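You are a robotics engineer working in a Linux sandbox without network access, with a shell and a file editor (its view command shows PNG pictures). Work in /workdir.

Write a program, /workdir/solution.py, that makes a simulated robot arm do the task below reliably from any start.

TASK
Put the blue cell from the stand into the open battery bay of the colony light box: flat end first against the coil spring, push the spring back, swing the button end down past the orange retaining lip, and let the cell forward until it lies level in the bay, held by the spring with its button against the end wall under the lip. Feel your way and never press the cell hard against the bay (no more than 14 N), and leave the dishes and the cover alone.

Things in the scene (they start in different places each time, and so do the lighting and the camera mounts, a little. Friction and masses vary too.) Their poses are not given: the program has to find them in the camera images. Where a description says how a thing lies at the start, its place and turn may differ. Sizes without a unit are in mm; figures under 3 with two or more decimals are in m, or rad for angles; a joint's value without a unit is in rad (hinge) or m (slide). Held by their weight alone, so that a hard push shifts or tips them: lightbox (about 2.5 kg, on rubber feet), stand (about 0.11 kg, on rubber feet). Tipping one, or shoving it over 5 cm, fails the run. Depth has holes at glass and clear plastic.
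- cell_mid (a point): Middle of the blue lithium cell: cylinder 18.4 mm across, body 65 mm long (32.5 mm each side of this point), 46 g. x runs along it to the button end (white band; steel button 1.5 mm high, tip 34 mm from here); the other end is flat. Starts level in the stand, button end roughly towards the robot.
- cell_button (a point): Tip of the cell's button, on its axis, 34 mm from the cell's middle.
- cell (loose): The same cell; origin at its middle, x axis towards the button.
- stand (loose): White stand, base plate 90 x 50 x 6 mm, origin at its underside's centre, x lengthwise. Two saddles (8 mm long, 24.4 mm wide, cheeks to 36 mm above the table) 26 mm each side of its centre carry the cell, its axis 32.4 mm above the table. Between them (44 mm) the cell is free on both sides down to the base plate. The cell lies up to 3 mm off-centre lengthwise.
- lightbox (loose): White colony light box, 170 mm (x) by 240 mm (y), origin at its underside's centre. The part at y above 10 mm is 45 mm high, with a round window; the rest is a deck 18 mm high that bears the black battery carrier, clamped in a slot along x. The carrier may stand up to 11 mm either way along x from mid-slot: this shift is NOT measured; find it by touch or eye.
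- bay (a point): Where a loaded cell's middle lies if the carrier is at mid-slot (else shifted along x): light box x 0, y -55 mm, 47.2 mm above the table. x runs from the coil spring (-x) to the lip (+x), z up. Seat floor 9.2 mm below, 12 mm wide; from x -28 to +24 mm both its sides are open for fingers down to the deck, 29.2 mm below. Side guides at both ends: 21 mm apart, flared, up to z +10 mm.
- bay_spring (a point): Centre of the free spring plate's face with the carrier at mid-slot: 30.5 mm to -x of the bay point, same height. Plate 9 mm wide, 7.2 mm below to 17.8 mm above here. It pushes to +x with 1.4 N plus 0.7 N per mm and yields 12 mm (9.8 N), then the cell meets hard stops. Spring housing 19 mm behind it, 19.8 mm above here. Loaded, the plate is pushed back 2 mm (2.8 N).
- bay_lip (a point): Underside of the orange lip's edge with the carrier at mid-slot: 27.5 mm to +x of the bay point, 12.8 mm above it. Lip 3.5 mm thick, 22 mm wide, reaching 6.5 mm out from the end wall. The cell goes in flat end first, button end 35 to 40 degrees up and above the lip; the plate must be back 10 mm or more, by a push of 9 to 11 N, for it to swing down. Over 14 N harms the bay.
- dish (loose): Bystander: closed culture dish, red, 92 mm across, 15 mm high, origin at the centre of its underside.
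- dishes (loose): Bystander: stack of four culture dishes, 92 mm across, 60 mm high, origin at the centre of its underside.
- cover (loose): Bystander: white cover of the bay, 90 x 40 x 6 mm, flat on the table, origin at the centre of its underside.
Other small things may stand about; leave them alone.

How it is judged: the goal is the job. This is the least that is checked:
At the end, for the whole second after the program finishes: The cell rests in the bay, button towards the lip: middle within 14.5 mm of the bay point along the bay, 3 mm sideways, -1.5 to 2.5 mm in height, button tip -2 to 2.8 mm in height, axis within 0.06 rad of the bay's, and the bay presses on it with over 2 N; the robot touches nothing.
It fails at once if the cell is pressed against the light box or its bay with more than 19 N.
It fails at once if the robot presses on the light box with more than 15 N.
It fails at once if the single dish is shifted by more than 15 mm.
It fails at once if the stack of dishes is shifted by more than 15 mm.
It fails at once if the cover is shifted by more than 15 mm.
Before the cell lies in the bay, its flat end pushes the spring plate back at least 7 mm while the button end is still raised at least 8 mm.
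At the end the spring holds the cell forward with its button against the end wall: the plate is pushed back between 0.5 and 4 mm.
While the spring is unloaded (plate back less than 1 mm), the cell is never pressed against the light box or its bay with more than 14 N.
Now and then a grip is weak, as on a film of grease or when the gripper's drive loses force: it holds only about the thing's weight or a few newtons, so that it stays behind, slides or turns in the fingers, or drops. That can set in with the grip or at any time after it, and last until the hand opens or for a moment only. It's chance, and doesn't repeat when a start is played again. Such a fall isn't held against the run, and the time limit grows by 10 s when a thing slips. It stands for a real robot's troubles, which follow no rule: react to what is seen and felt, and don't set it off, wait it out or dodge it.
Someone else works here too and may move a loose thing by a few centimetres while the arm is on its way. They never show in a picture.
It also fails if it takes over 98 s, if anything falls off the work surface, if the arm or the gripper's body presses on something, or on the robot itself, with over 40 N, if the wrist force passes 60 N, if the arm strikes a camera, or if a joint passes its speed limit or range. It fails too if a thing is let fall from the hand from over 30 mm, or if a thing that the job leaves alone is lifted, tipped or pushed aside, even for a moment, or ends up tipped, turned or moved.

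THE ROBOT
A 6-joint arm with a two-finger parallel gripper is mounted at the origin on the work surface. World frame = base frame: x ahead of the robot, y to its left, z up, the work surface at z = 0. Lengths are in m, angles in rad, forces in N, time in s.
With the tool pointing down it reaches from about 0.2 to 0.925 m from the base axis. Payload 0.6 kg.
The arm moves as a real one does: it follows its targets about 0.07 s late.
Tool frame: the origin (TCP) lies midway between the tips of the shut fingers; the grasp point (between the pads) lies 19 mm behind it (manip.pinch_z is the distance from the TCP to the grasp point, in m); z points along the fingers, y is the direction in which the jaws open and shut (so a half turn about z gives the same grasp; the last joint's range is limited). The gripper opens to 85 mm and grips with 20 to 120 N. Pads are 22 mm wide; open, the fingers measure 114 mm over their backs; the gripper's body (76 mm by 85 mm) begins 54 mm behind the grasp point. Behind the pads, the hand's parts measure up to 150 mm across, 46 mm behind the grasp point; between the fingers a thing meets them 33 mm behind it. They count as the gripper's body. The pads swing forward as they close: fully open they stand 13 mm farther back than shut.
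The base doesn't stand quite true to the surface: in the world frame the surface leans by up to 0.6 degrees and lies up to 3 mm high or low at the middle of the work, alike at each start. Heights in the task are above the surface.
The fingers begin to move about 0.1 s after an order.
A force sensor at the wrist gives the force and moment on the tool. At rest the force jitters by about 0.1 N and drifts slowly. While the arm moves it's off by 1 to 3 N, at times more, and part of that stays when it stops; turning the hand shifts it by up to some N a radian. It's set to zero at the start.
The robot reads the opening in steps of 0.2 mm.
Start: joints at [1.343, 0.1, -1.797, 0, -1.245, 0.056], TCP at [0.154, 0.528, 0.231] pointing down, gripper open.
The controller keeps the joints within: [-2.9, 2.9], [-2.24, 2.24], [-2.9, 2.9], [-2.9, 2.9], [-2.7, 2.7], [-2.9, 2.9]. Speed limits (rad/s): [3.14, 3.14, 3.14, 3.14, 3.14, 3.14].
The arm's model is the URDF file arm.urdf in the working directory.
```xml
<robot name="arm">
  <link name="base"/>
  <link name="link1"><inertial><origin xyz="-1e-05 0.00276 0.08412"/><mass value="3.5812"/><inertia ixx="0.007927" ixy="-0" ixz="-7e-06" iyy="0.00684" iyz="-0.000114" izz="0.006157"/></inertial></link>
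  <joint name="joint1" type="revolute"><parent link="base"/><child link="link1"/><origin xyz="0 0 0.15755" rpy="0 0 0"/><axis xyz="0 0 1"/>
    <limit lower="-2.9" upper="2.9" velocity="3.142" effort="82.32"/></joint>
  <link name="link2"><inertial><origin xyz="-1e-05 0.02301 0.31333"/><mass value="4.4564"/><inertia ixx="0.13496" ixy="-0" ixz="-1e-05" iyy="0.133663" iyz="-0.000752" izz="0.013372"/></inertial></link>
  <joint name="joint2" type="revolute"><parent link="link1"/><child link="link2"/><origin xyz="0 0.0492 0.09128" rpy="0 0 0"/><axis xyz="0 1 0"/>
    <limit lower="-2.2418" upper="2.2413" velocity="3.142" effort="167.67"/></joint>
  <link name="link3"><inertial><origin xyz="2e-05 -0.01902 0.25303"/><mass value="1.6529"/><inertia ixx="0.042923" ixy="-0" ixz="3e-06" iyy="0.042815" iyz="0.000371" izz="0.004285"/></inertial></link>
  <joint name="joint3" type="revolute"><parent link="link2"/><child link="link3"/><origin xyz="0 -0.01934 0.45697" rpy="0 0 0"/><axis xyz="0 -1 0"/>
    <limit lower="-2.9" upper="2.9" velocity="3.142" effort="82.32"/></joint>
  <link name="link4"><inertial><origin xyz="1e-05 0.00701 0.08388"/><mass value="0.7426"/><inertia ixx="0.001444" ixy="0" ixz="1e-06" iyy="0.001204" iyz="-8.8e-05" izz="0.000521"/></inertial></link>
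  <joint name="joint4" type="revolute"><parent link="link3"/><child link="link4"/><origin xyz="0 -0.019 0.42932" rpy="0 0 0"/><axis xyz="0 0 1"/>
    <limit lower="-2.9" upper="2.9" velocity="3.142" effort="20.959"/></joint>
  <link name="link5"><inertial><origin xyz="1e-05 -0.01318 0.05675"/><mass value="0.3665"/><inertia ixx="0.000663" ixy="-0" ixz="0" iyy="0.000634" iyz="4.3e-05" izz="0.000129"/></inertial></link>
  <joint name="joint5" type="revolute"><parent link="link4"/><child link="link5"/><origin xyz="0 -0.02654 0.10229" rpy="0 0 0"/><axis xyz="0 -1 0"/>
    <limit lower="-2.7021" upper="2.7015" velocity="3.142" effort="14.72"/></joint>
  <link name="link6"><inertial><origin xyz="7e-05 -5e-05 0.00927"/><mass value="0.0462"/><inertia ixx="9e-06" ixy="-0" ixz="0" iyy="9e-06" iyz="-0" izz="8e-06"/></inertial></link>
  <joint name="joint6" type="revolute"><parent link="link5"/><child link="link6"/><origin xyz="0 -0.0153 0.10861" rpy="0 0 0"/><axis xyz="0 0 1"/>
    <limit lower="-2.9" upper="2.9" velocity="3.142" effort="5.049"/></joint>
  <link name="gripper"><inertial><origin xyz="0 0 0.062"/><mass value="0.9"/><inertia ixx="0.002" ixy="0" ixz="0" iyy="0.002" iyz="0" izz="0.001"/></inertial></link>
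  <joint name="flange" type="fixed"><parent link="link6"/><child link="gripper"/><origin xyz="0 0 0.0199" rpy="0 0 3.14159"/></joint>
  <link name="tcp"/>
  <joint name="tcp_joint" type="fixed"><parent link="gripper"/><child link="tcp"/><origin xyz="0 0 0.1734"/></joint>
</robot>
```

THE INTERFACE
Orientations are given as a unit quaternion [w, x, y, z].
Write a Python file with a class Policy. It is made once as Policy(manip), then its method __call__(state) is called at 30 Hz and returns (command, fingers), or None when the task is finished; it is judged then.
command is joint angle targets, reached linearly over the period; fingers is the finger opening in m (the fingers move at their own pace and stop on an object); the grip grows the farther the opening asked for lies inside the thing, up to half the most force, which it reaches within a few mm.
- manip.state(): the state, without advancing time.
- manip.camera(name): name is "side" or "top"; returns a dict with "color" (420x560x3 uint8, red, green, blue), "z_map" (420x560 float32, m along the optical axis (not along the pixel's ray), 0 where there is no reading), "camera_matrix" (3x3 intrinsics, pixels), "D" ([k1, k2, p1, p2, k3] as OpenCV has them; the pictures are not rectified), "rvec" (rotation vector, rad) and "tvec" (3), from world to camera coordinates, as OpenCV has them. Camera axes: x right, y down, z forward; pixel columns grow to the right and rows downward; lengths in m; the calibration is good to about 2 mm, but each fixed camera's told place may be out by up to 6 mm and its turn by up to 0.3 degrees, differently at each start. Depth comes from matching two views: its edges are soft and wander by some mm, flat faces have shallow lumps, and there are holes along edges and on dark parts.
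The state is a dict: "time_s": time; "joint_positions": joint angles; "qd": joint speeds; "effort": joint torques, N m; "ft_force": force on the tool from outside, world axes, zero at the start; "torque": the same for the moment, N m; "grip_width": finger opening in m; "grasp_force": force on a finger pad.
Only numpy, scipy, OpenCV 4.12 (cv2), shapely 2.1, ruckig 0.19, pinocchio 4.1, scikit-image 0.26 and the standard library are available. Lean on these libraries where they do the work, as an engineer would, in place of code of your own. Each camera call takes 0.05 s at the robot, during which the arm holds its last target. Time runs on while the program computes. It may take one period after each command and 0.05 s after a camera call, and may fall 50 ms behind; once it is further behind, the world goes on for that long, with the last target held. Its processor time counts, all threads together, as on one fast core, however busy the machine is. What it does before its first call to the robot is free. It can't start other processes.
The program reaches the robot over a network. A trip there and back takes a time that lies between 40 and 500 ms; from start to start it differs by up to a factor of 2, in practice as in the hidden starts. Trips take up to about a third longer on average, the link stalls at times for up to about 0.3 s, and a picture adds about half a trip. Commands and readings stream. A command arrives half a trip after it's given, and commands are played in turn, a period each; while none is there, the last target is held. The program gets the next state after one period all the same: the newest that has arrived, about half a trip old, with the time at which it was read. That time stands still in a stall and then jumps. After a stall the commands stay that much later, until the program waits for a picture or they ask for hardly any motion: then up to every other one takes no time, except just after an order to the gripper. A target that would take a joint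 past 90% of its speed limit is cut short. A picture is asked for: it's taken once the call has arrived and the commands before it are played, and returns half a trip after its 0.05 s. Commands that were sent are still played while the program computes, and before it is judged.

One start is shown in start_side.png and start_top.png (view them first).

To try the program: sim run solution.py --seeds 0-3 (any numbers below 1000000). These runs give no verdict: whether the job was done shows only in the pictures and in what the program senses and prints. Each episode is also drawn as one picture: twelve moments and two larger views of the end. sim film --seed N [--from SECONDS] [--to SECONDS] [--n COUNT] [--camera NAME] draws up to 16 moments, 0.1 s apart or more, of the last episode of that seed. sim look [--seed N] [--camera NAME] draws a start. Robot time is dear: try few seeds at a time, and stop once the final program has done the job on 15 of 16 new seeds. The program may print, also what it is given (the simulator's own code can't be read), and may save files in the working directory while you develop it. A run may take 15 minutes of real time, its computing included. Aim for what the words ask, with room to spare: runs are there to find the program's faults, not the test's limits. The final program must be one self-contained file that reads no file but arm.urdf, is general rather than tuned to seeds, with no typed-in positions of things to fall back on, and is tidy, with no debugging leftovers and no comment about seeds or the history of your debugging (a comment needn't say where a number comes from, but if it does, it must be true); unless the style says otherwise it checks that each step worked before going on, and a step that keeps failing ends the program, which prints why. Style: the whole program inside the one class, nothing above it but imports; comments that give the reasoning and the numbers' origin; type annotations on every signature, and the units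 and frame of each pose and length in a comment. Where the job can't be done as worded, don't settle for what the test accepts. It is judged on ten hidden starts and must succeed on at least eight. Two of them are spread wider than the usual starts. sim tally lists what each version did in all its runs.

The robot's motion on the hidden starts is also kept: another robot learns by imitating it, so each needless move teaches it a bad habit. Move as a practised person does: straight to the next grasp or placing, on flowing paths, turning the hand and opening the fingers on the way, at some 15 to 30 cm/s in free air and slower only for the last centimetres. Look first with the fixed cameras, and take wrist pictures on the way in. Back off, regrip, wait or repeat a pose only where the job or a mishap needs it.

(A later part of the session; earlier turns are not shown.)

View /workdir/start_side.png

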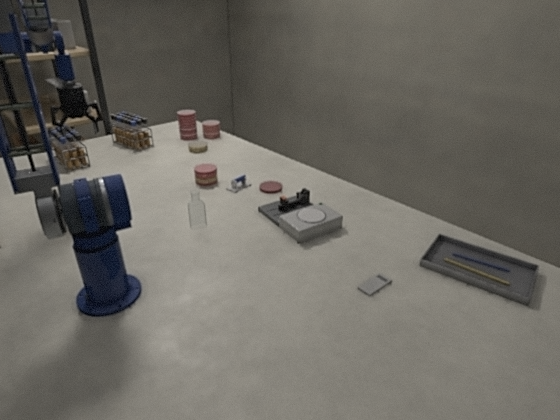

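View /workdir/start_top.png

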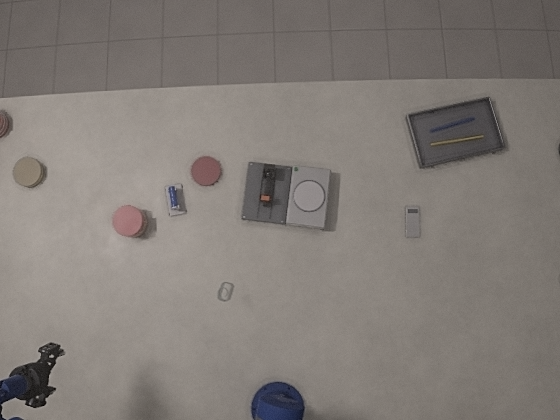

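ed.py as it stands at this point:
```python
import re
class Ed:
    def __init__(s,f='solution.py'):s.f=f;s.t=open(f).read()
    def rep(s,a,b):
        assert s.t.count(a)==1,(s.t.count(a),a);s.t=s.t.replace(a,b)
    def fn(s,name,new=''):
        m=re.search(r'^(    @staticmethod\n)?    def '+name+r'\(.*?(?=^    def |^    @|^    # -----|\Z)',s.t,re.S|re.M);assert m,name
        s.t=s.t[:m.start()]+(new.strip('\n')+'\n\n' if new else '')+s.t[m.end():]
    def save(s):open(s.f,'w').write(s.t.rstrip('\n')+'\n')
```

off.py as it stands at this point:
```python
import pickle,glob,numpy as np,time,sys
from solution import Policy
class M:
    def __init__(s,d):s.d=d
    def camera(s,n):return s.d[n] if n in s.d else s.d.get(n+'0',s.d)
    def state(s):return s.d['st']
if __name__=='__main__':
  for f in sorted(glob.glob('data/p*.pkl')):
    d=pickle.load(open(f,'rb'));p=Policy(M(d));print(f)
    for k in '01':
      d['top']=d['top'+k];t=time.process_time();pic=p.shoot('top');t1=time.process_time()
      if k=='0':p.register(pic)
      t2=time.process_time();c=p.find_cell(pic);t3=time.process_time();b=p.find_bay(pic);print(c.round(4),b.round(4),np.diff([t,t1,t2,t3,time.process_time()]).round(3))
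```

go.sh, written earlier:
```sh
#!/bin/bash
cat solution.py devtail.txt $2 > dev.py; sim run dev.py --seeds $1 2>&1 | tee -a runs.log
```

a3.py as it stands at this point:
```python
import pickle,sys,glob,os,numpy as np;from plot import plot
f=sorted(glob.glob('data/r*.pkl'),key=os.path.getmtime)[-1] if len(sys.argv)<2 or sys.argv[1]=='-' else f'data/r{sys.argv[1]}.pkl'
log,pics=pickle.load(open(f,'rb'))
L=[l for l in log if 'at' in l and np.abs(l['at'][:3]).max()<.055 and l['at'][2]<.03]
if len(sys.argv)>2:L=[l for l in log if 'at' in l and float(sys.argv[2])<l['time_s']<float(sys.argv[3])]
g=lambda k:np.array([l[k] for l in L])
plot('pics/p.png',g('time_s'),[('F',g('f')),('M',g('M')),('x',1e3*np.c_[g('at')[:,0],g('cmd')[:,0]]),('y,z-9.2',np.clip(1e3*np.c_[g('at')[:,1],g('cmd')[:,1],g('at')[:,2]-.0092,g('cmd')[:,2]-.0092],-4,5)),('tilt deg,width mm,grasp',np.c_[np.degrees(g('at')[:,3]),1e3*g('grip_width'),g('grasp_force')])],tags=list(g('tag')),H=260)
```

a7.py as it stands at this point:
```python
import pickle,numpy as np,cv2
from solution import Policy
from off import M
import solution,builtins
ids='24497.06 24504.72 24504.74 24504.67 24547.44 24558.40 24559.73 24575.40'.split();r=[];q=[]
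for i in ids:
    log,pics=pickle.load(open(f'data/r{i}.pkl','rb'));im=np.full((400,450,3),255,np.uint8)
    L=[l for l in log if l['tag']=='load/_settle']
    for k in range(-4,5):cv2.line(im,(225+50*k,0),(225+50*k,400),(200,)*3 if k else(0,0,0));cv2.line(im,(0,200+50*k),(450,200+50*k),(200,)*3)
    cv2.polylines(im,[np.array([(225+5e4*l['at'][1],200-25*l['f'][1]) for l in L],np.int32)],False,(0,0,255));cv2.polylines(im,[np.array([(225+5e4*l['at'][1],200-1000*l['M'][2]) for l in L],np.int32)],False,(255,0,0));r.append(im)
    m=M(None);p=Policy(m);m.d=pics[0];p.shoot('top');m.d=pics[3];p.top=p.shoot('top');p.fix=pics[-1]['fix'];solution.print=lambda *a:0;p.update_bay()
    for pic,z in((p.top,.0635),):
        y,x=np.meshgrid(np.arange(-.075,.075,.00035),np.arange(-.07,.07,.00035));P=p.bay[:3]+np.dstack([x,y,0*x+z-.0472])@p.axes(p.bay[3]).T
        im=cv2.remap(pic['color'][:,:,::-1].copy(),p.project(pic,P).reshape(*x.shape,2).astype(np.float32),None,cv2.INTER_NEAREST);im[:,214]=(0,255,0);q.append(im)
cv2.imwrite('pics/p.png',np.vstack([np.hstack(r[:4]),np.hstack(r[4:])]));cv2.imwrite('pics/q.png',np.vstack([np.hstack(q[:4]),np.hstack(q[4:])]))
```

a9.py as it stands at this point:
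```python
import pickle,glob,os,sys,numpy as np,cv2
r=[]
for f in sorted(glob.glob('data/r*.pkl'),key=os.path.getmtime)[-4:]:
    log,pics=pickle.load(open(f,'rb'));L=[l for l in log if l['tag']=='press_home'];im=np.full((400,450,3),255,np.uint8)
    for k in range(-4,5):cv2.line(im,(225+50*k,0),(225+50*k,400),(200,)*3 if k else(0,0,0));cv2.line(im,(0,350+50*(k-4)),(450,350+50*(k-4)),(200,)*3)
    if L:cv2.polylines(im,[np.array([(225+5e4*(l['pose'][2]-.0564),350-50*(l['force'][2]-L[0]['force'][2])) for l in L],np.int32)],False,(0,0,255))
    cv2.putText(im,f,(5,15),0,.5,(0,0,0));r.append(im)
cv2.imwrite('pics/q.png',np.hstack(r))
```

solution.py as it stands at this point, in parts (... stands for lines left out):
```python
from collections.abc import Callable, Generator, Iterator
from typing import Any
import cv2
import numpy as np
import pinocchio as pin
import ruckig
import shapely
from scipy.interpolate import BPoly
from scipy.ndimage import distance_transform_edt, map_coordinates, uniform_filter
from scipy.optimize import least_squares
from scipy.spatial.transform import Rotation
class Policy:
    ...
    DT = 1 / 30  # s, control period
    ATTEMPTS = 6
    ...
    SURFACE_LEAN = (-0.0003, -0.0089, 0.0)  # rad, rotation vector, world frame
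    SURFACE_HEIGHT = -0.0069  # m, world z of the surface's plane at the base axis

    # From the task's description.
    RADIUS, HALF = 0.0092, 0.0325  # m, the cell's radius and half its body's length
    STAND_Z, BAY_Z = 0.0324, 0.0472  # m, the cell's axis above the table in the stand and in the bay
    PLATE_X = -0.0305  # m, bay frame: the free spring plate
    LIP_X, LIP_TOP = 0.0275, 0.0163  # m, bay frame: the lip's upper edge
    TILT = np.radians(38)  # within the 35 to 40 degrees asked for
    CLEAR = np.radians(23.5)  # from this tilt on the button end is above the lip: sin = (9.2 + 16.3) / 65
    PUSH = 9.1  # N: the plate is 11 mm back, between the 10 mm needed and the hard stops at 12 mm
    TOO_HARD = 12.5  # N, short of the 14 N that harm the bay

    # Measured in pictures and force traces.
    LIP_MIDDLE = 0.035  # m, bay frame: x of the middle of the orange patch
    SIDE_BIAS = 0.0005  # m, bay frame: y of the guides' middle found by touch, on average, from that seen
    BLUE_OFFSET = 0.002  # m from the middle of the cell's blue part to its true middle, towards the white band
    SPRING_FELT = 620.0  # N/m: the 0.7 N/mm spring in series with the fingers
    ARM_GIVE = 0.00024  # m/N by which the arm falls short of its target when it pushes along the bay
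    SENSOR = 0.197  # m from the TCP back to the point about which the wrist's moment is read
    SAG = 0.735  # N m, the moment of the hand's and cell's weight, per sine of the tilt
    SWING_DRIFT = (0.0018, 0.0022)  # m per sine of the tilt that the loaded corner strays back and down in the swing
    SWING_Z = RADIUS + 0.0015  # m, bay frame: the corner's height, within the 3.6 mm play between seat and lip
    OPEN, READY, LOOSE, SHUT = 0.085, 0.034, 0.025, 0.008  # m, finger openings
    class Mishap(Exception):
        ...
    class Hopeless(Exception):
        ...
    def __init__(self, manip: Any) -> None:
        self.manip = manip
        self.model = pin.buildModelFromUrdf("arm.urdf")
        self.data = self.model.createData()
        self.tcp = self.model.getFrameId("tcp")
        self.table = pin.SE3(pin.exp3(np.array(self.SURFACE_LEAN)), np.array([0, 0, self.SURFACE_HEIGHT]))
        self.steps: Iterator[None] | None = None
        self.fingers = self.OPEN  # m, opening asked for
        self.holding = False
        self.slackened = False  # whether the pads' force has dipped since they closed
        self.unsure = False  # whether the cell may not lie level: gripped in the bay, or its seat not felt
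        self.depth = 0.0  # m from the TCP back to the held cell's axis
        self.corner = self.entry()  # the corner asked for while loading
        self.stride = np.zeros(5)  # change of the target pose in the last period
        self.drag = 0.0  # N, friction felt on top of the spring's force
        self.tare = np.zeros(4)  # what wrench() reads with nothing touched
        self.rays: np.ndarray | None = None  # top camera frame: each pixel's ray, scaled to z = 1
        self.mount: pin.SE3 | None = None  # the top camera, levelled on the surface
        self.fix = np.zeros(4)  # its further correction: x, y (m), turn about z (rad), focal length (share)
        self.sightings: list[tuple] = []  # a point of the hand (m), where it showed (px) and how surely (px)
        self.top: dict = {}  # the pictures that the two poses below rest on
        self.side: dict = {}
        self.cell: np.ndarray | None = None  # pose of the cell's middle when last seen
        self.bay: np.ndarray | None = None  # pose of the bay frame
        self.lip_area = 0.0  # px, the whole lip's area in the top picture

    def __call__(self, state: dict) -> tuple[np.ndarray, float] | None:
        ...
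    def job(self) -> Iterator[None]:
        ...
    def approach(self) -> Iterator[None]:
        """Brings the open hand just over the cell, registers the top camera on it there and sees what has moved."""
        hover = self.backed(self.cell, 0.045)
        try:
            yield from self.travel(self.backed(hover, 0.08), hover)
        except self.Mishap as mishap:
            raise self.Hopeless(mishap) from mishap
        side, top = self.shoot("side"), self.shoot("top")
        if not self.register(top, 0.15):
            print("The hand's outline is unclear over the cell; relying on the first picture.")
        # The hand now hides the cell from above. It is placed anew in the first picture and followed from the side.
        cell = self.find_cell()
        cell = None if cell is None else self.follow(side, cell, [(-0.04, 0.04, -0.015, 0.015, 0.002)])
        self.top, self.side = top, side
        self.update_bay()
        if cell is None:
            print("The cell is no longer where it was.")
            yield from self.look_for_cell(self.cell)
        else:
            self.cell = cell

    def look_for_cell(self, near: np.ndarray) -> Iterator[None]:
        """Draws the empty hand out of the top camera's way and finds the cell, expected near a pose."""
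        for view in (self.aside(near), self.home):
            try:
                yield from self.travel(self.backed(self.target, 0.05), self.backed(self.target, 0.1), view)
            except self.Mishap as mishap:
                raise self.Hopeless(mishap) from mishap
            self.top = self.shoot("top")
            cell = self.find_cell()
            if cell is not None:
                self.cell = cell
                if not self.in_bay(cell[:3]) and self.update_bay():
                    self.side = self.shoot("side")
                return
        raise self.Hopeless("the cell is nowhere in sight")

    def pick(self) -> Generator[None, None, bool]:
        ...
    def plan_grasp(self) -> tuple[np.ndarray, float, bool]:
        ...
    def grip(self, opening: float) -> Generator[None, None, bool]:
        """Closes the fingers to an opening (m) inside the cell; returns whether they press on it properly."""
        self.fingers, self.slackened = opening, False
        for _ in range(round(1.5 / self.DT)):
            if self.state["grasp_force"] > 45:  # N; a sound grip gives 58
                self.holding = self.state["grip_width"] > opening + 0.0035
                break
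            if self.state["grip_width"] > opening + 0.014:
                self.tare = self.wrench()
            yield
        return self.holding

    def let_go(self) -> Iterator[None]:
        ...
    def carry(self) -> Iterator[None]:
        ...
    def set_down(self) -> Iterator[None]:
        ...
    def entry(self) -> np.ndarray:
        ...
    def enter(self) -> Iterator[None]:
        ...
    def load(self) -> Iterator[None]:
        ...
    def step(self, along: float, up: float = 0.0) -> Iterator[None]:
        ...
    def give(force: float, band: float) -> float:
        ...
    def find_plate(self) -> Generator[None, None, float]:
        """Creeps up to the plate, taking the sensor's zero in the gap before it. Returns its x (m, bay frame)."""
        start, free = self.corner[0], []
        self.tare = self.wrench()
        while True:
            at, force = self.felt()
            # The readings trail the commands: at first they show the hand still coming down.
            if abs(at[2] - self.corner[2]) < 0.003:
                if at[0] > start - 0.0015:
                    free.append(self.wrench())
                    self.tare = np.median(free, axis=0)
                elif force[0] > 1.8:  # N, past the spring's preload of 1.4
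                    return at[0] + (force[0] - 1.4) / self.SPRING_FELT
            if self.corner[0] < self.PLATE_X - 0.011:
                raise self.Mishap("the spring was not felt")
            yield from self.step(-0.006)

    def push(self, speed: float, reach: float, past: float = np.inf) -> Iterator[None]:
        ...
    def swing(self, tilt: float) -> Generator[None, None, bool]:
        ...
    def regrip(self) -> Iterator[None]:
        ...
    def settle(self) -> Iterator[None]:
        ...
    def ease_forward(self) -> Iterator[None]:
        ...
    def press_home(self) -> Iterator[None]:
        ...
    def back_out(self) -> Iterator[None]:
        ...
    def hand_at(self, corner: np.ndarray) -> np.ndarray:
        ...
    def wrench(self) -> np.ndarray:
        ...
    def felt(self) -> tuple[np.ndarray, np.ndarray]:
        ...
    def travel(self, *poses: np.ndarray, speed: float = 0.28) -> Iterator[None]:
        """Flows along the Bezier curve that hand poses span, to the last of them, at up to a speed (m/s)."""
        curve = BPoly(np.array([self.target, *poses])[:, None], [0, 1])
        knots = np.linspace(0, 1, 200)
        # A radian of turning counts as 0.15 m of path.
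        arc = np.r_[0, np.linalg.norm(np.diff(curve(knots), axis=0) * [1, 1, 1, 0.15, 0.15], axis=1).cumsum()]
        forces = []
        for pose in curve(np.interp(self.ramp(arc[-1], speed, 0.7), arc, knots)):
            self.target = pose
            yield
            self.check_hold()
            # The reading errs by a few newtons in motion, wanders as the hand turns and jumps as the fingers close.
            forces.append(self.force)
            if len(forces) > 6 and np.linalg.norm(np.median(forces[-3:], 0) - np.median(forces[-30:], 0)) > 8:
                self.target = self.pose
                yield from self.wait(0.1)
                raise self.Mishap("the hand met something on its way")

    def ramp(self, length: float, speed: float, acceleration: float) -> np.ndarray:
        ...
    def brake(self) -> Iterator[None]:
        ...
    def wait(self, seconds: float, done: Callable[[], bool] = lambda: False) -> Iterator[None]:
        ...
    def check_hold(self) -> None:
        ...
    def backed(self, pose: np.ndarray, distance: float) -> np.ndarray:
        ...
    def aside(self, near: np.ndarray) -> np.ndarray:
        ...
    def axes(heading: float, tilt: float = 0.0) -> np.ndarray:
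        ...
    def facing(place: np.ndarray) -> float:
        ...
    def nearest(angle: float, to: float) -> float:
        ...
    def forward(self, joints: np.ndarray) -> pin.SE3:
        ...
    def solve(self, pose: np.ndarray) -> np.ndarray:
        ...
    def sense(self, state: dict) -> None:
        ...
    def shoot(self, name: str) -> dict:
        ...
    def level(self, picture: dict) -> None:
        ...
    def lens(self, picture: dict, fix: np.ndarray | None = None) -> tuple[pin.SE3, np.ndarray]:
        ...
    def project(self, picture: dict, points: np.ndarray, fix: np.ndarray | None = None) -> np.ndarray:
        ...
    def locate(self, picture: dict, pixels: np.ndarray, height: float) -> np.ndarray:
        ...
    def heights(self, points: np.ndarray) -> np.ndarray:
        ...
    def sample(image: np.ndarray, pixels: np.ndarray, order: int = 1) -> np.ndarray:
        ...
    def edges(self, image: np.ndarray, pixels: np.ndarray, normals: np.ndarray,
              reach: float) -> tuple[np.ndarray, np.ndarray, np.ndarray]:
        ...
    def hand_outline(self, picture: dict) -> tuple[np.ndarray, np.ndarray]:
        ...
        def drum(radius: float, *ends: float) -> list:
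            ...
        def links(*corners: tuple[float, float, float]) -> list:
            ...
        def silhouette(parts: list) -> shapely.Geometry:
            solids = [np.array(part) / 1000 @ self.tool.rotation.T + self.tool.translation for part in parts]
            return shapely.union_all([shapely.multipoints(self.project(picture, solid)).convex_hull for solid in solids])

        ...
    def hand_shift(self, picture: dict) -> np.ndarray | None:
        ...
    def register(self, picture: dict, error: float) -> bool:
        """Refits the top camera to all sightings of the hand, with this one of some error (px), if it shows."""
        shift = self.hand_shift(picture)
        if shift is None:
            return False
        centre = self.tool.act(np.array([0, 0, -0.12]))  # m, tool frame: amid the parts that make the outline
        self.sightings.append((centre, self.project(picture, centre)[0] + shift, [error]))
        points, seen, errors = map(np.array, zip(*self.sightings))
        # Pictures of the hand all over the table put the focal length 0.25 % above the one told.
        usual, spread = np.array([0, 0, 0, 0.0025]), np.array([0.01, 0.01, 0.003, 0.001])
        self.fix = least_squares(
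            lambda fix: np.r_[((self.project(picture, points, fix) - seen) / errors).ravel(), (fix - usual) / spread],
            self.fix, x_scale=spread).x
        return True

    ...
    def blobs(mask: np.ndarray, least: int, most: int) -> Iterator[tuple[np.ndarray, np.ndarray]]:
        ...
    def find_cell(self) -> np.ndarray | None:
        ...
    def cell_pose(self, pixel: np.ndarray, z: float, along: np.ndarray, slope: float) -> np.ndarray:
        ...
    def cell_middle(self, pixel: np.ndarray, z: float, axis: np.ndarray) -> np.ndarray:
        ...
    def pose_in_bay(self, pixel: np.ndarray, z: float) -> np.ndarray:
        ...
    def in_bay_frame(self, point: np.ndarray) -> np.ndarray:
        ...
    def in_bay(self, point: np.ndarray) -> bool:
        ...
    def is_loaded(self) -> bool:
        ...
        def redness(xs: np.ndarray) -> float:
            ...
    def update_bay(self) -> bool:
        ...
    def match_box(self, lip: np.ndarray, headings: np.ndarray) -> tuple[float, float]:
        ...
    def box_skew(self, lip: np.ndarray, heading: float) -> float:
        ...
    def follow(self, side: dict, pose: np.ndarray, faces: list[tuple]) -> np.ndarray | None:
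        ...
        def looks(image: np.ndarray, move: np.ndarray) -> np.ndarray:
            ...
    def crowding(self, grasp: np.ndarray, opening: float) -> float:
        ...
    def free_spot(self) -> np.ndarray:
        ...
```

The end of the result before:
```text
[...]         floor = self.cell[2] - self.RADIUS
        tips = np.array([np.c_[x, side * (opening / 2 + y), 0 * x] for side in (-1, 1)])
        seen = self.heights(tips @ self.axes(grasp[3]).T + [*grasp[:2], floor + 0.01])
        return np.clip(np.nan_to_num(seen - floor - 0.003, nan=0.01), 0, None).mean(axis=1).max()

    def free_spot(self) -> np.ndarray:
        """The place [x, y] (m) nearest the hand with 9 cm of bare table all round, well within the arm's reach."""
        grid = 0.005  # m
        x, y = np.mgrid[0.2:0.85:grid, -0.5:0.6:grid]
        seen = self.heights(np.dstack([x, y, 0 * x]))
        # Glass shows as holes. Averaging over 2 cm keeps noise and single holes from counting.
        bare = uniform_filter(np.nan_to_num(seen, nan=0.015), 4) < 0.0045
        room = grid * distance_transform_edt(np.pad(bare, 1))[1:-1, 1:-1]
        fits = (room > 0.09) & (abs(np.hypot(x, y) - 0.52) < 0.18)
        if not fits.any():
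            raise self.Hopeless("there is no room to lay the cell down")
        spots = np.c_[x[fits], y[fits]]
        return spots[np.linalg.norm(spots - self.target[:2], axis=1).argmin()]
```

```bash
cd /workdir; cat > p8.py <<'E'
from ed import Ed
e=Ed()
e.rep('''        # The hand now hides the cell from above. It is placed anew in the first picture and followed from the side.
        cell = self.find_cell()
''','''        # The hand now hides the cell from above. It is placed anew in the first picture and followed from the side.
        self.update_bay()
        cell = self.find_cell()
''')
e.rep('''        self.top, self.side = top, side
        self.update_bay()
''','''        self.top = top
        if self.update_bay():
            self.side = side
''')
e.rep('''            if cell is not None:
                self.cell = cell
                if not self.in_bay(cell[:3]) and self.update_bay():
                    self.side = self.shoot("side")
                return
''','''            if cell is not None and not self.in_bay(cell[:3]) and self.update_bay():  # the box may have been moved
                self.side, cell = self.shoot("side"), self.find_cell()
            if cell is not None:
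                self.cell = cell
                return
''')
e.rep("# from this tilt on the button end is above the lip: sin = (9.2 + 16.3) / 65","# just over asin((9.2 + 16.3) / 65): from here on the button end is above the lip")
e.rep("put the focal length 0.25 % above the one told.","came out 0.25 % larger than the told calibration gives.")
e.rep('''            solids = [np.array(part) / 1000 @ self.tool.rotation.T + self.tool.translation for part in parts]
            return shapely.union_all([shapely.multipoints(self.project(picture, solid)).convex_hull for solid in solids])''','''            views = [self.project(picture, np.array(part) / 1000 @ self.tool.rotation.T + self.tool.translation)
                     for part in parts]
            return shapely.union_all([shapely.multipoints(view).convex_hull for view in views])''')
e.rep('''        self.top: dict = {}  # the pictures that the two poses below rest on
        self.side: dict = {}''','''        self.top: dict = {}  # the top picture being worked on
        self.side: dict = {}  # a side picture from when the bay was last placed, to tell later moves by''')
e.rep("self.tare = self.wrench()\n            yield\n        return self.holding","self.tare = self.wrench()  # nothing is touched yet\n            yield\n        return self.holding")
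e.save()
E
python3 p8.py; awk 'length>120' solution.py
cat > a11.py <<'E'
import pickle,glob,numpy as np,cv2
from solution import Policy
from off import M
w=[]
for f in sorted(glob.glob('data/r*.pkl'))[5:]:
    log,pics=pickle.load(open(f,'rb'));F=[];m=0;pt=None
    for l in log:
        if not l['tag'].endswith('travel') or l['tag']!=pt:F=[]
        pt=l['tag'];F.append(l['force'])
        if len(F)>6:m=max(m,np.linalg.norm(np.median(F[-3:],0)-np.median(F[-30:],0)))
    w.append(round(m,1))
print('guard',np.array(w))
log,pics=pickle.load(open('data/r25291.71.pkl','rb'));print([round(l['grasp_force']) for l in log if 4.5<l['time_s']<8.2])
# synthetic move of the stand
for i in('24300.71','24497.06','24559.73'):
  log,pics=pickle.load(open(f'data/r{i}.pkl','rb'));m=M(None);p=Policy(m);m.d=pics[0];p.top=p.shoot('top');p.update_bay();c=p.find_cell();m.d=pics[1];p.side=p.shoot('side')
  for d in([.025,0,0],[-.015,-.03,0],[.02,.025,0]):
    q=c[:3]+np.array([[-.05,-.05,0],[.05,-.05,0],[.05,.05,0],[-.05,.05,0]]);H=cv2.getPerspectiveTransform(p.project(p.side,q).astype('f4'),p.project(p.side,q+d).astype('f4'))
    m.d=dict(pics[2],color=cv2.warpPerspective(pics[2]['color'],H,(560,420),flags=cv2.INTER_CUBIC));r=p.follow(p.shoot('side'),c,[(-0.04,0.04,-0.015,0.015,0.002)]);print(d,None if r is None else ((r-c)*1e3).round(1))
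E
python3 a11.py
cat > f_nofollow.txt <<'E'

Policy.follow=lambda s,*a:None
E
./go.sh 22 f_nofollow.txt
```

```text
guard [2.9 2.9 3.  3.7 4.3 6.1 5.6 4.1 2.7 4.8 4.4 3.2 2.7 3.4 4.2 3.  3.3 3.3
 7.4 7.4 6.9 6.7]
[0, 0, 0, 0, 0, 0, 0, 0, 0, 0, 0, 1, 58, 58, 58, 58, 58, 58, 58, 58, 58, 58, 58, 58, 58, 58, 59, 59, 59, 59, 59, 59, 59, 58, 58, 58, 58, 58, 58, 58, 58, 58, 58, 36, 29, 28, 28, 27, 27, 27, 27, 27, 27, 27, 27, 27, 27, 27, 27, 27, 27, 27, 27, 27, 27, 27, 27, 27, 27, 27, 27, 27, 27, 27, 27, 27, 27, 27, 27, 27, 27, 27, 27, 27, 27, 27, 27, 27, 27, 27, 27, 27, 27, 27, 27, 27, 27, 27, 27, 27, 27]
[0.025, 0, 0] [26.4  0.8  0.   0.   0. ]
[-0.015, -0.03, 0] [-13.9 -29.2   0.    0.    0. ]
[0.02, 0.025, 0] [21.3 25.8  0.   0.   0. ]
[0.025, 0, 0] [25.1  0.4  0.   0.   0. ]
[-0.015, -0.03, 0] [-15.  -29.8   0.    0.    0. ]
[0.02, 0.025, 0] [20.3 25.3  0.   0.   0. ]
[0.025, 0, 0] [24.6 -0.4  0.   0.   0. ]
[-0.015, -0.03, 0] [-15.5 -30.6   0.    0.    0. ]
[0.02, 0.025, 0] [19.6 24.7  0.   0.   0. ]
seed 22: ran (27.48 s, 0.47 s of it while the program computed)
  peaks (forces smoothed over 0.04 s; joint_speed as a share of its limit): {'wrist_N': 9.96, 'joint_speed': 0.3}
    ID 25629.02
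    The cell is no longer where it was.
    The light box is no longer where it was.
    The cell lies in the bay.
1 run
```

```bash
cd /workdir; cat > p9.py <<'E'
from ed import Ed
e=Ed()
e.rep('''            forces.append(self.force)
            if len(forces) > 6 and np.linalg.norm(np.median(forces[-3:], 0) - np.median(forces[-30:], 0)) > 8:''','''            # So only a lasting change of 8 N counts as a knock, and not one that is a contact ending.
            forces.append(self.force)
            now, usual = np.median(forces[-3:], axis=0), np.median(forces[-30:], axis=0)
            if len(forces) > 6 and np.linalg.norm(now - usual) > 8 and now @ now > usual @ usual:''')
e.save()
E
python3 p9.py && awk 'length>120' solution.py; md5sum solution.py; sim run solution.py --seeds 100-107 2>&1 | tee final.log | grep -v 'printed:'
```

```text
99839e6c04cf1dc1f3c3210d6cca8853  solution.py
seed 100: ran (21.66 s, 0.28 s of it while the program computed)
  peaks (forces smoothed over 0.04 s; joint_speed as a share of its limit): {'wrist_N': 9.89, 'joint_speed': 0.24}
    The cell lies in the bay.
seed 101: ran (23.46 s, 0.3 s of it while the program computed)
  peaks (forces smoothed over 0.04 s; joint_speed as a share of its limit): {'wrist_N': 10.11, 'joint_speed': 0.23}
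    The cell lies in the bay.
seed 102: ran (23.07 s, 0.23 s of it while the program computed)
  peaks (forces smoothed over 0.04 s; joint_speed as a share of its limit): {'wrist_N': 9.81, 'joint_speed': 0.24}; upsets: ['lightbox was moved 26 mm at 6.6 s']
    The cell lies in the bay.
seed 103: ran (23.17 s, 0.28 s of it while the program computed)
  peaks (forces smoothed over 0.04 s; joint_speed as a share of its limit): {'wrist_N': 10.51, 'joint_speed': 0.26}; upsets: ['lightbox was moved 18 mm at 6.7 s']
    The cell lies in the bay.
seed 104: ran (22.52 s, 0.31 s of it while the program computed)
  peaks (forces smoothed over 0.04 s; joint_speed as a share of its limit): {'wrist_N': 10.0, 'joint_speed': 0.25}
    The cell lies in the bay.
seed 105: ran (21.42 s, 0.19 s of it while the program computed)
  peaks (forces smoothed over 0.04 s; joint_speed as a share of its limit): {'wrist_N': 10.08, 'joint_speed': 0.26}; upsets: ['lightbox was moved 29 mm at 5.7 s']
    The cell lies in the bay.
seed 106: ran (22.7 s, 0.27 s of it while the program computed)
  peaks (forces smoothed over 0.04 s; joint_speed as a share of its limit): {'wrist_N': 9.98, 'joint_speed': 0.23}
    The cell lies in the bay.
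seed 107: ran (22.18 s, 0.19 s of it while the program computed)
  peaks (forces smoothed over 0.04 s; joint_speed as a share of its limit): {'wrist_N': 9.77, 'joint_speed': 0.31}
    The cell lies in the bay.
seed 100 drawn, picture: /workdir/pics/film_44_100.png
seed 101 drawn, picture: /workdir/pics/film_44_101.png
seed 102 drawn, picture: /workdir/pics/film_44_102.png
seed 103 drawn, picture: /workdir/pics/film_44_103.png
seed 104 drawn, picture: /workdir/pics/film_44_104.png
seed 105 drawn, picture: /workdir/pics/film_44_105.png
seed 106 drawn, picture: /workdir/pics/film_44_106.png
seed 107 drawn, picture: /workdir/pics/film_44_107.png
8 run
```

```bash
cd /workdir; sim run solution.py --seeds 108-115 2>&1 | tee -a final.log | grep -v -e 'printed:' -e drawn
python3 - <<'E'
import cv2,glob,numpy as np,re
r=[]
for s in range(100,116):
    im=cv2.imread(sorted(glob.glob(f'pics/film_*_{s}.png'))[-1]);t=im[675:,:600].astype(int)
    m=((t[...,2]-t[...,0]>45)&(t[...,1]-t[...,0]>12)&(t[...,2]-t[...,1]>30));m[:150]=0;m[300:]=0;m[:,:240]=0;m[:,420:]=0
    v,u=np.median(np.argwhere(m),0).astype(int);c=cv2.resize(im[675+v-42:675+v+18,u-30:u+30],None,fx=6,fy=6,interpolation=cv2.INTER_CUBIC);cv2.putText(c,str(s),(5,20),0,.7,(0,255,255),2);r.append(c)
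cv2.imwrite('pics/q.png',np.vstack([np.hstack(r[i:i+4]) for i in range(0,16,4)]))
E
```

View /workdir/pics/q.png

View /workdir/pics/film_44_103.png

```text
seed 108: ran (22.64 s, 0.3 s of it while the program computed)
  peaks (forces smoothed over 0.04 s; joint_speed as a share of its limit): {'wrist_N': 9.98, 'joint_speed': 0.25}; upsets: ['lightbox was moved 27 mm at 6.3 s']
    The cell lies in the bay.
seed 109: ran (22.46 s, 0.41 s of it while the program computed)
  peaks (forces smoothed over 0.04 s; joint_speed as a share of its limit): {'wrist_N': 9.93, 'joint_speed': 0.32}
    The cell lies in the bay.
seed 110: ran (22.65 s, 0.34 s of it while the program computed)
  peaks (forces smoothed over 0.04 s; joint_speed as a share of its limit): {'wrist_N': 9.92, 'joint_speed': 0.3}
    The cell lies in the bay.
seed 111: ran (22.73 s, 0.31 s of it while the program computed)
  peaks (forces smoothed over 0.04 s; joint_speed as a share of its limit): {'wrist_N': 10.09, 'joint_speed': 0.28}
    The cell lies in the bay.
seed 112: ran (22.25 s, 0.28 s of it while the program computed)
  peaks (forces smoothed over 0.04 s; joint_speed as a share of its limit): {'wrist_N': 9.97, 'joint_speed': 0.23}
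    The cell lies in the bay.
seed 113: ran (23.6 s, 0.25 s of it while the program computed)
  peaks (forces smoothed over 0.04 s; joint_speed as a share of its limit): {'wrist_N': 10.05, 'joint_speed': 0.27}
    The cell lies in the bay.
seed 114: ran (22.76 s, 0.33 s of it while the program computed)
  peaks (forces smoothed over 0.04 s; joint_speed as a share of its limit): {'wrist_N': 9.96, 'joint_speed': 0.23}
    The cell lies in the bay.
seed 115: ran (22.48 s, 0.2 s of it while the program computed)
  peaks (forces smoothed over 0.04 s; joint_speed as a share of its limit): {'wrist_N': 9.85, 'joint_speed': 0.28}
    The cell lies in the bay.
8 run
```

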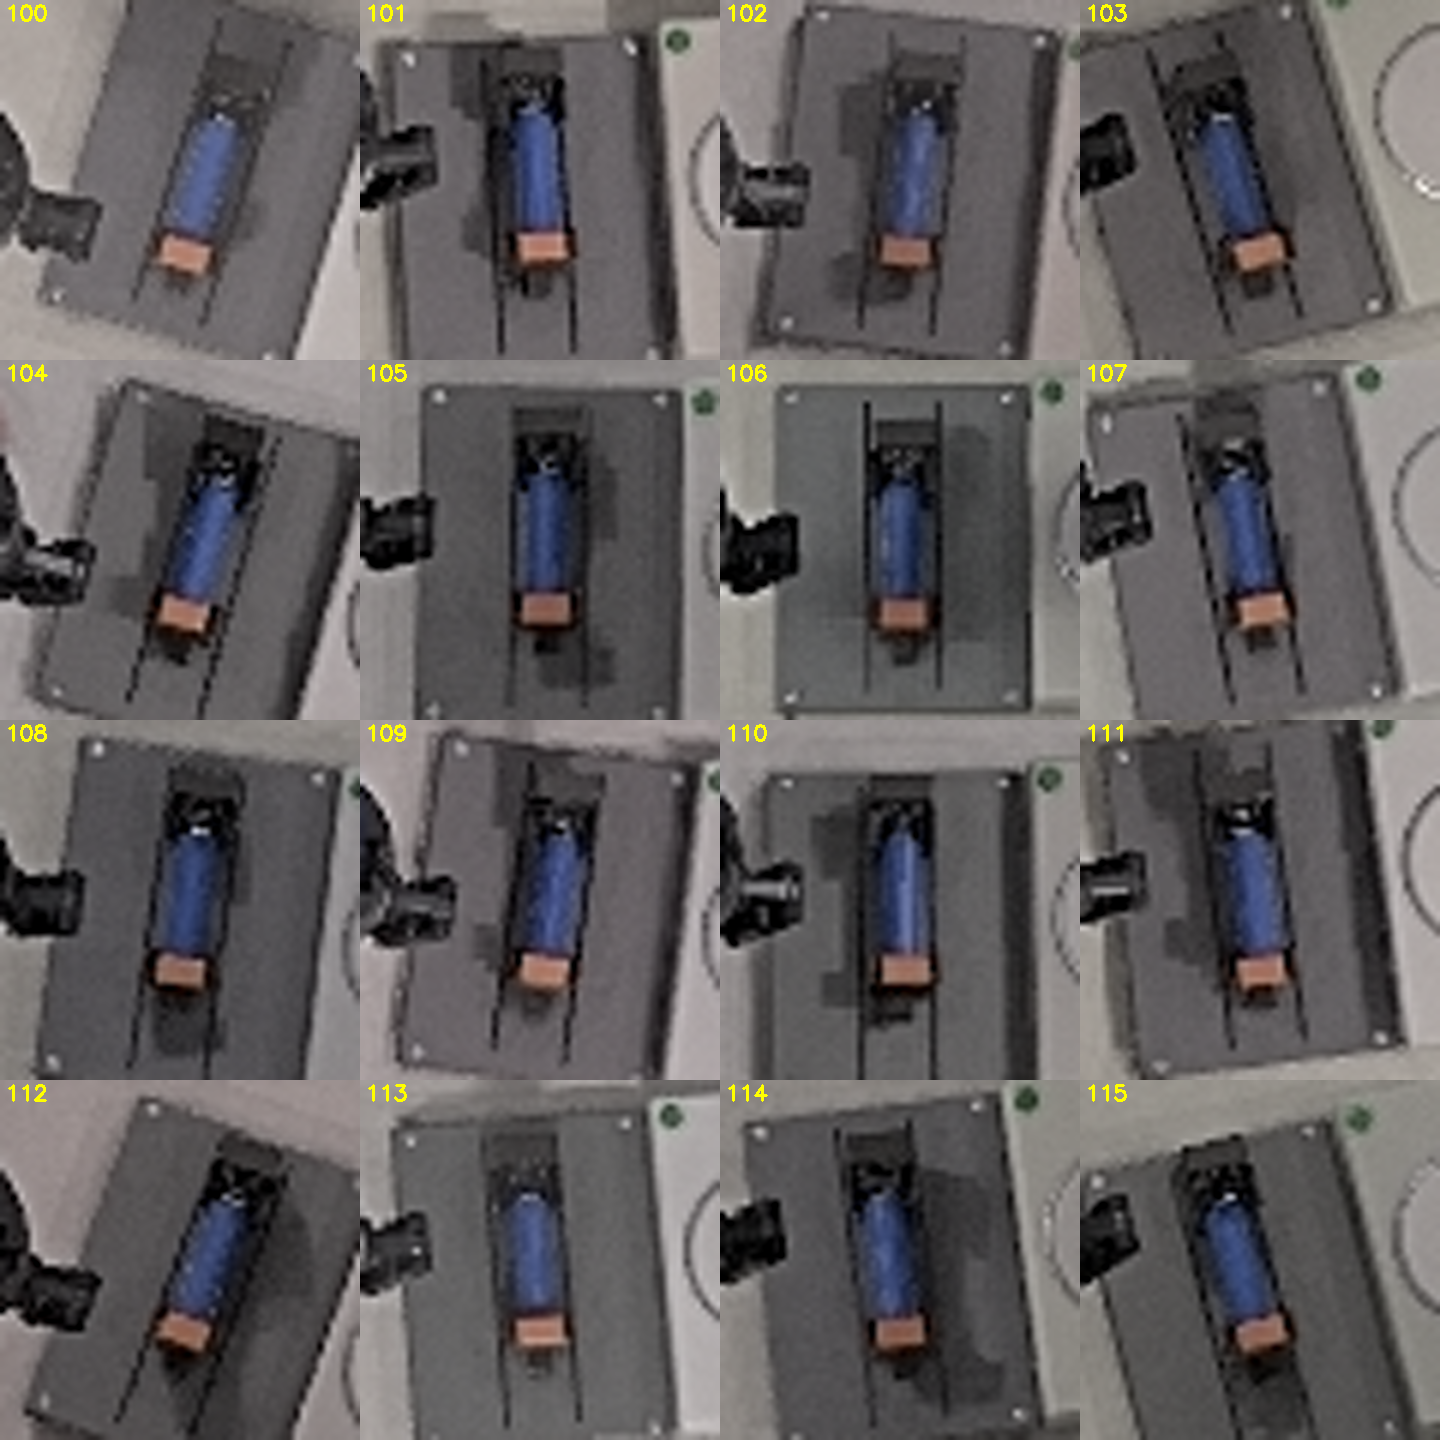

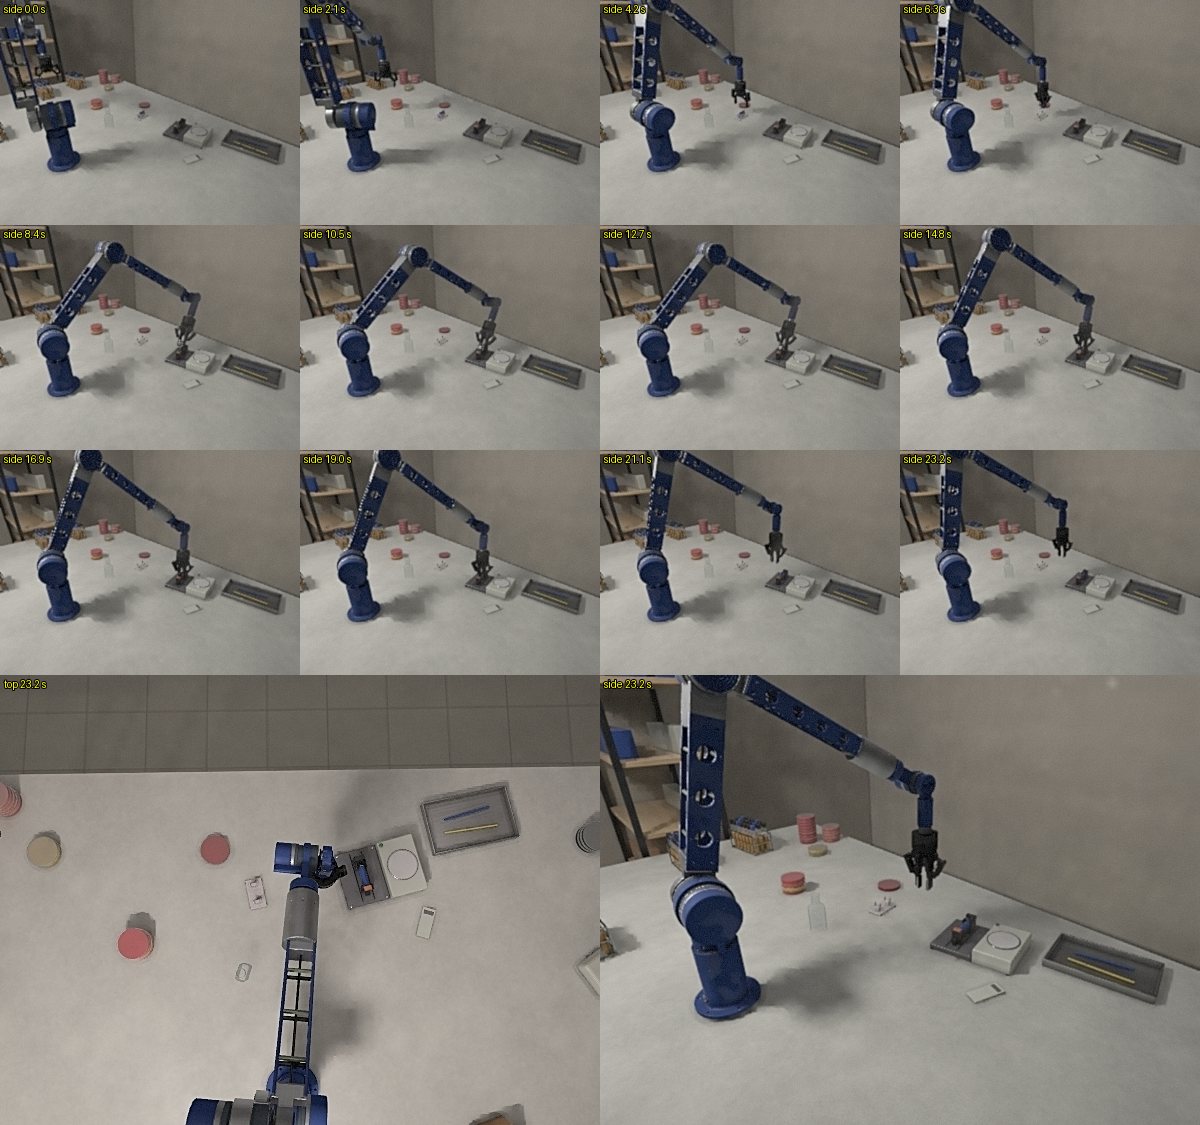

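```bash
cd /workdir; md5sum solution.py; sim tally | tail -25
```

```text
99839e6c04cf1dc1f3c3210d6cca8853  solution.py
versions 1-6: 17 runs
version 7, dev.py: 8 runs, on seeds 5-12; peak wrist force 10 N, highest fall 3 mm, largest shift of a thing to be left alone 1 mm
version 8, dev.py: 1 runs, on seeds 13; peak wrist force 10 N, highest fall 70 mm, largest shift of a thing to be left alone 1 mm
version 9, dev.py: 1 runs, on seeds 14; peak wrist force 10 N, highest fall 0 mm, largest shift of a thing to be left alone 1 mm
version 10, dev.py: 1 runs, on seeds 15; peak wrist force 10 N, highest fall 0 mm, largest shift of a thing to be left alone 0 mm
version 11, dev.py: 1 runs, on seeds 16; peak wrist force 11 N, highest fall 0 mm, largest shift of a thing to be left alone 3 mm
version 12, dev.py: 1 runs, on seeds 17; peak wrist force 20 N, highest fall 61 mm, largest shift of a thing to be left alone 0 mm
version 13, dev.py: 1 runs, on seeds 15; peak wrist force 10 N, highest fall 1 mm, largest shift of a thing to be left alone 0 mm
version 14, dev.py: 2 runs, on seeds 18-19; peak wrist force 10 N, highest fall 0 mm, largest shift of a thing to be left alone 1 mm
version 15, dev.py: 1 runs, on seeds 20; peak wrist force 10 N, highest fall 2 mm, largest shift of a thing to be left alone 1 mm
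version 16, dev.py: 1 runs, on seeds 21; peak wrist force 10 N, highest fall 1 mm, largest shift of a thing to be left alone 0 mm
version 17, dev.py: 1 runs, on seeds 22; peak wrist force 10 N, highest fall 0 mm, largest shift of a thing to be left alone 0 mm
version 18, solution.py as it stands: 16 runs, on seeds 100-115; peak wrist force 10 N, highest fall 0 mm, largest shift of a thing to be left alone 2 mm
```

```bash
cd /workdir; cat > a12.py <<'E'
import pickle,numpy as np,cv2
r=[]
for i in('24833.63','24706.03'):
    log,pics=pickle.load(open(f'data/r{i}.pkl','rb'));T=[c['color'][:,:,::-1][90:340,60:520].astype(float) for c in pics if c['name']=='top']
    r.append(np.hstack([T[0],np.clip(128+3*(T[1]-T[0]),0,255),np.clip(128+3*(T[-1]-T[0]),0,255)]))
cv2.imwrite('pics/q.png',cv2.resize(np.vstack(r).astype(np.uint8),None,fx=1.45,fy=1.45))
E
python3 a12.py; sim tally --help
```

View /workdir/pics/q.png

```text
usage: sim tally [-h] [program]

positional arguments:
  program

options:
  -h, --help  show this help message and exit
```

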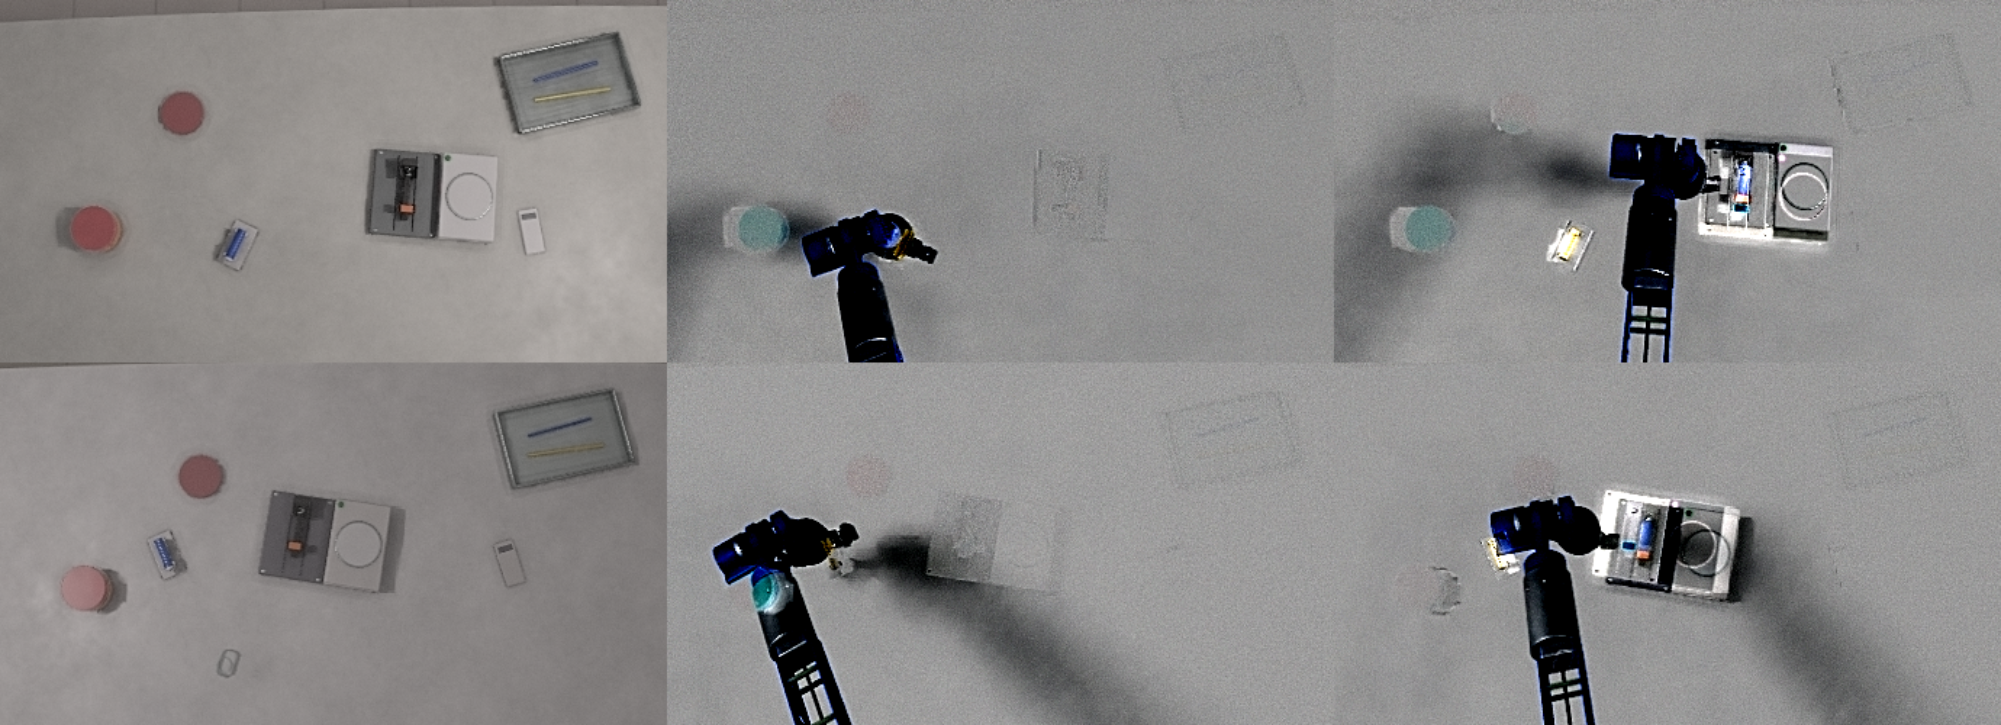

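```bash
cd /workdir && md5sum solution.py && sim tally | tail -30
```

```text
99839e6c04cf1dc1f3c3210d6cca8853  solution.py
versions 1-6: 17 runs
version 7, dev.py: 8 runs, on seeds 5-12; peak wrist force 10 N, highest fall 3 mm, largest shift of a thing to be left alone 1 mm
version 8, dev.py: 1 runs, on seeds 13; peak wrist force 10 N, highest fall 70 mm, largest shift of a thing to be left alone 1 mm
version 9, dev.py: 1 runs, on seeds 14; peak wrist force 10 N, highest fall 0 mm, largest shift of a thing to be left alone 1 mm
version 10, dev.py: 1 runs, on seeds 15; peak wrist force 10 N, highest fall 0 mm, largest shift of a thing to be left alone 0 mm
version 11, dev.py: 1 runs, on seeds 16; peak wrist force 11 N, highest fall 0 mm, largest shift of a thing to be left alone 3 mm
version 12, dev.py: 1 runs, on seeds 17; peak wrist force 20 N, highest fall 61 mm, largest shift of a thing to be left alone 0 mm
version 13, dev.py: 1 runs, on seeds 15; peak wrist force 10 N, highest fall 1 mm, largest shift of a thing to be left alone 0 mm
version 14, dev.py: 2 runs, on seeds 18-19; peak wrist force 10 N, highest fall 0 mm, largest shift of a thing to be left alone 1 mm
version 15, dev.py: 1 runs, on seeds 20; peak wrist force 10 N, highest fall 2 mm, largest shift of a thing to be left alone 1 mm
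version 16, dev.py: 1 runs, on seeds 21; peak wrist force 10 N, highest fall 1 mm, largest shift of a thing to be left alone 0 mm
version 17, dev.py: 1 runs, on seeds 22; peak wrist force 10 N, highest fall 0 mm, largest shift of a thing to be left alone 0 mm
version 18, solution.py as it stands: 16 runs, on seeds 100-115; peak wrist force 10 N, highest fall 0 mm, largest shift of a thing to be left alone 2 mm
```

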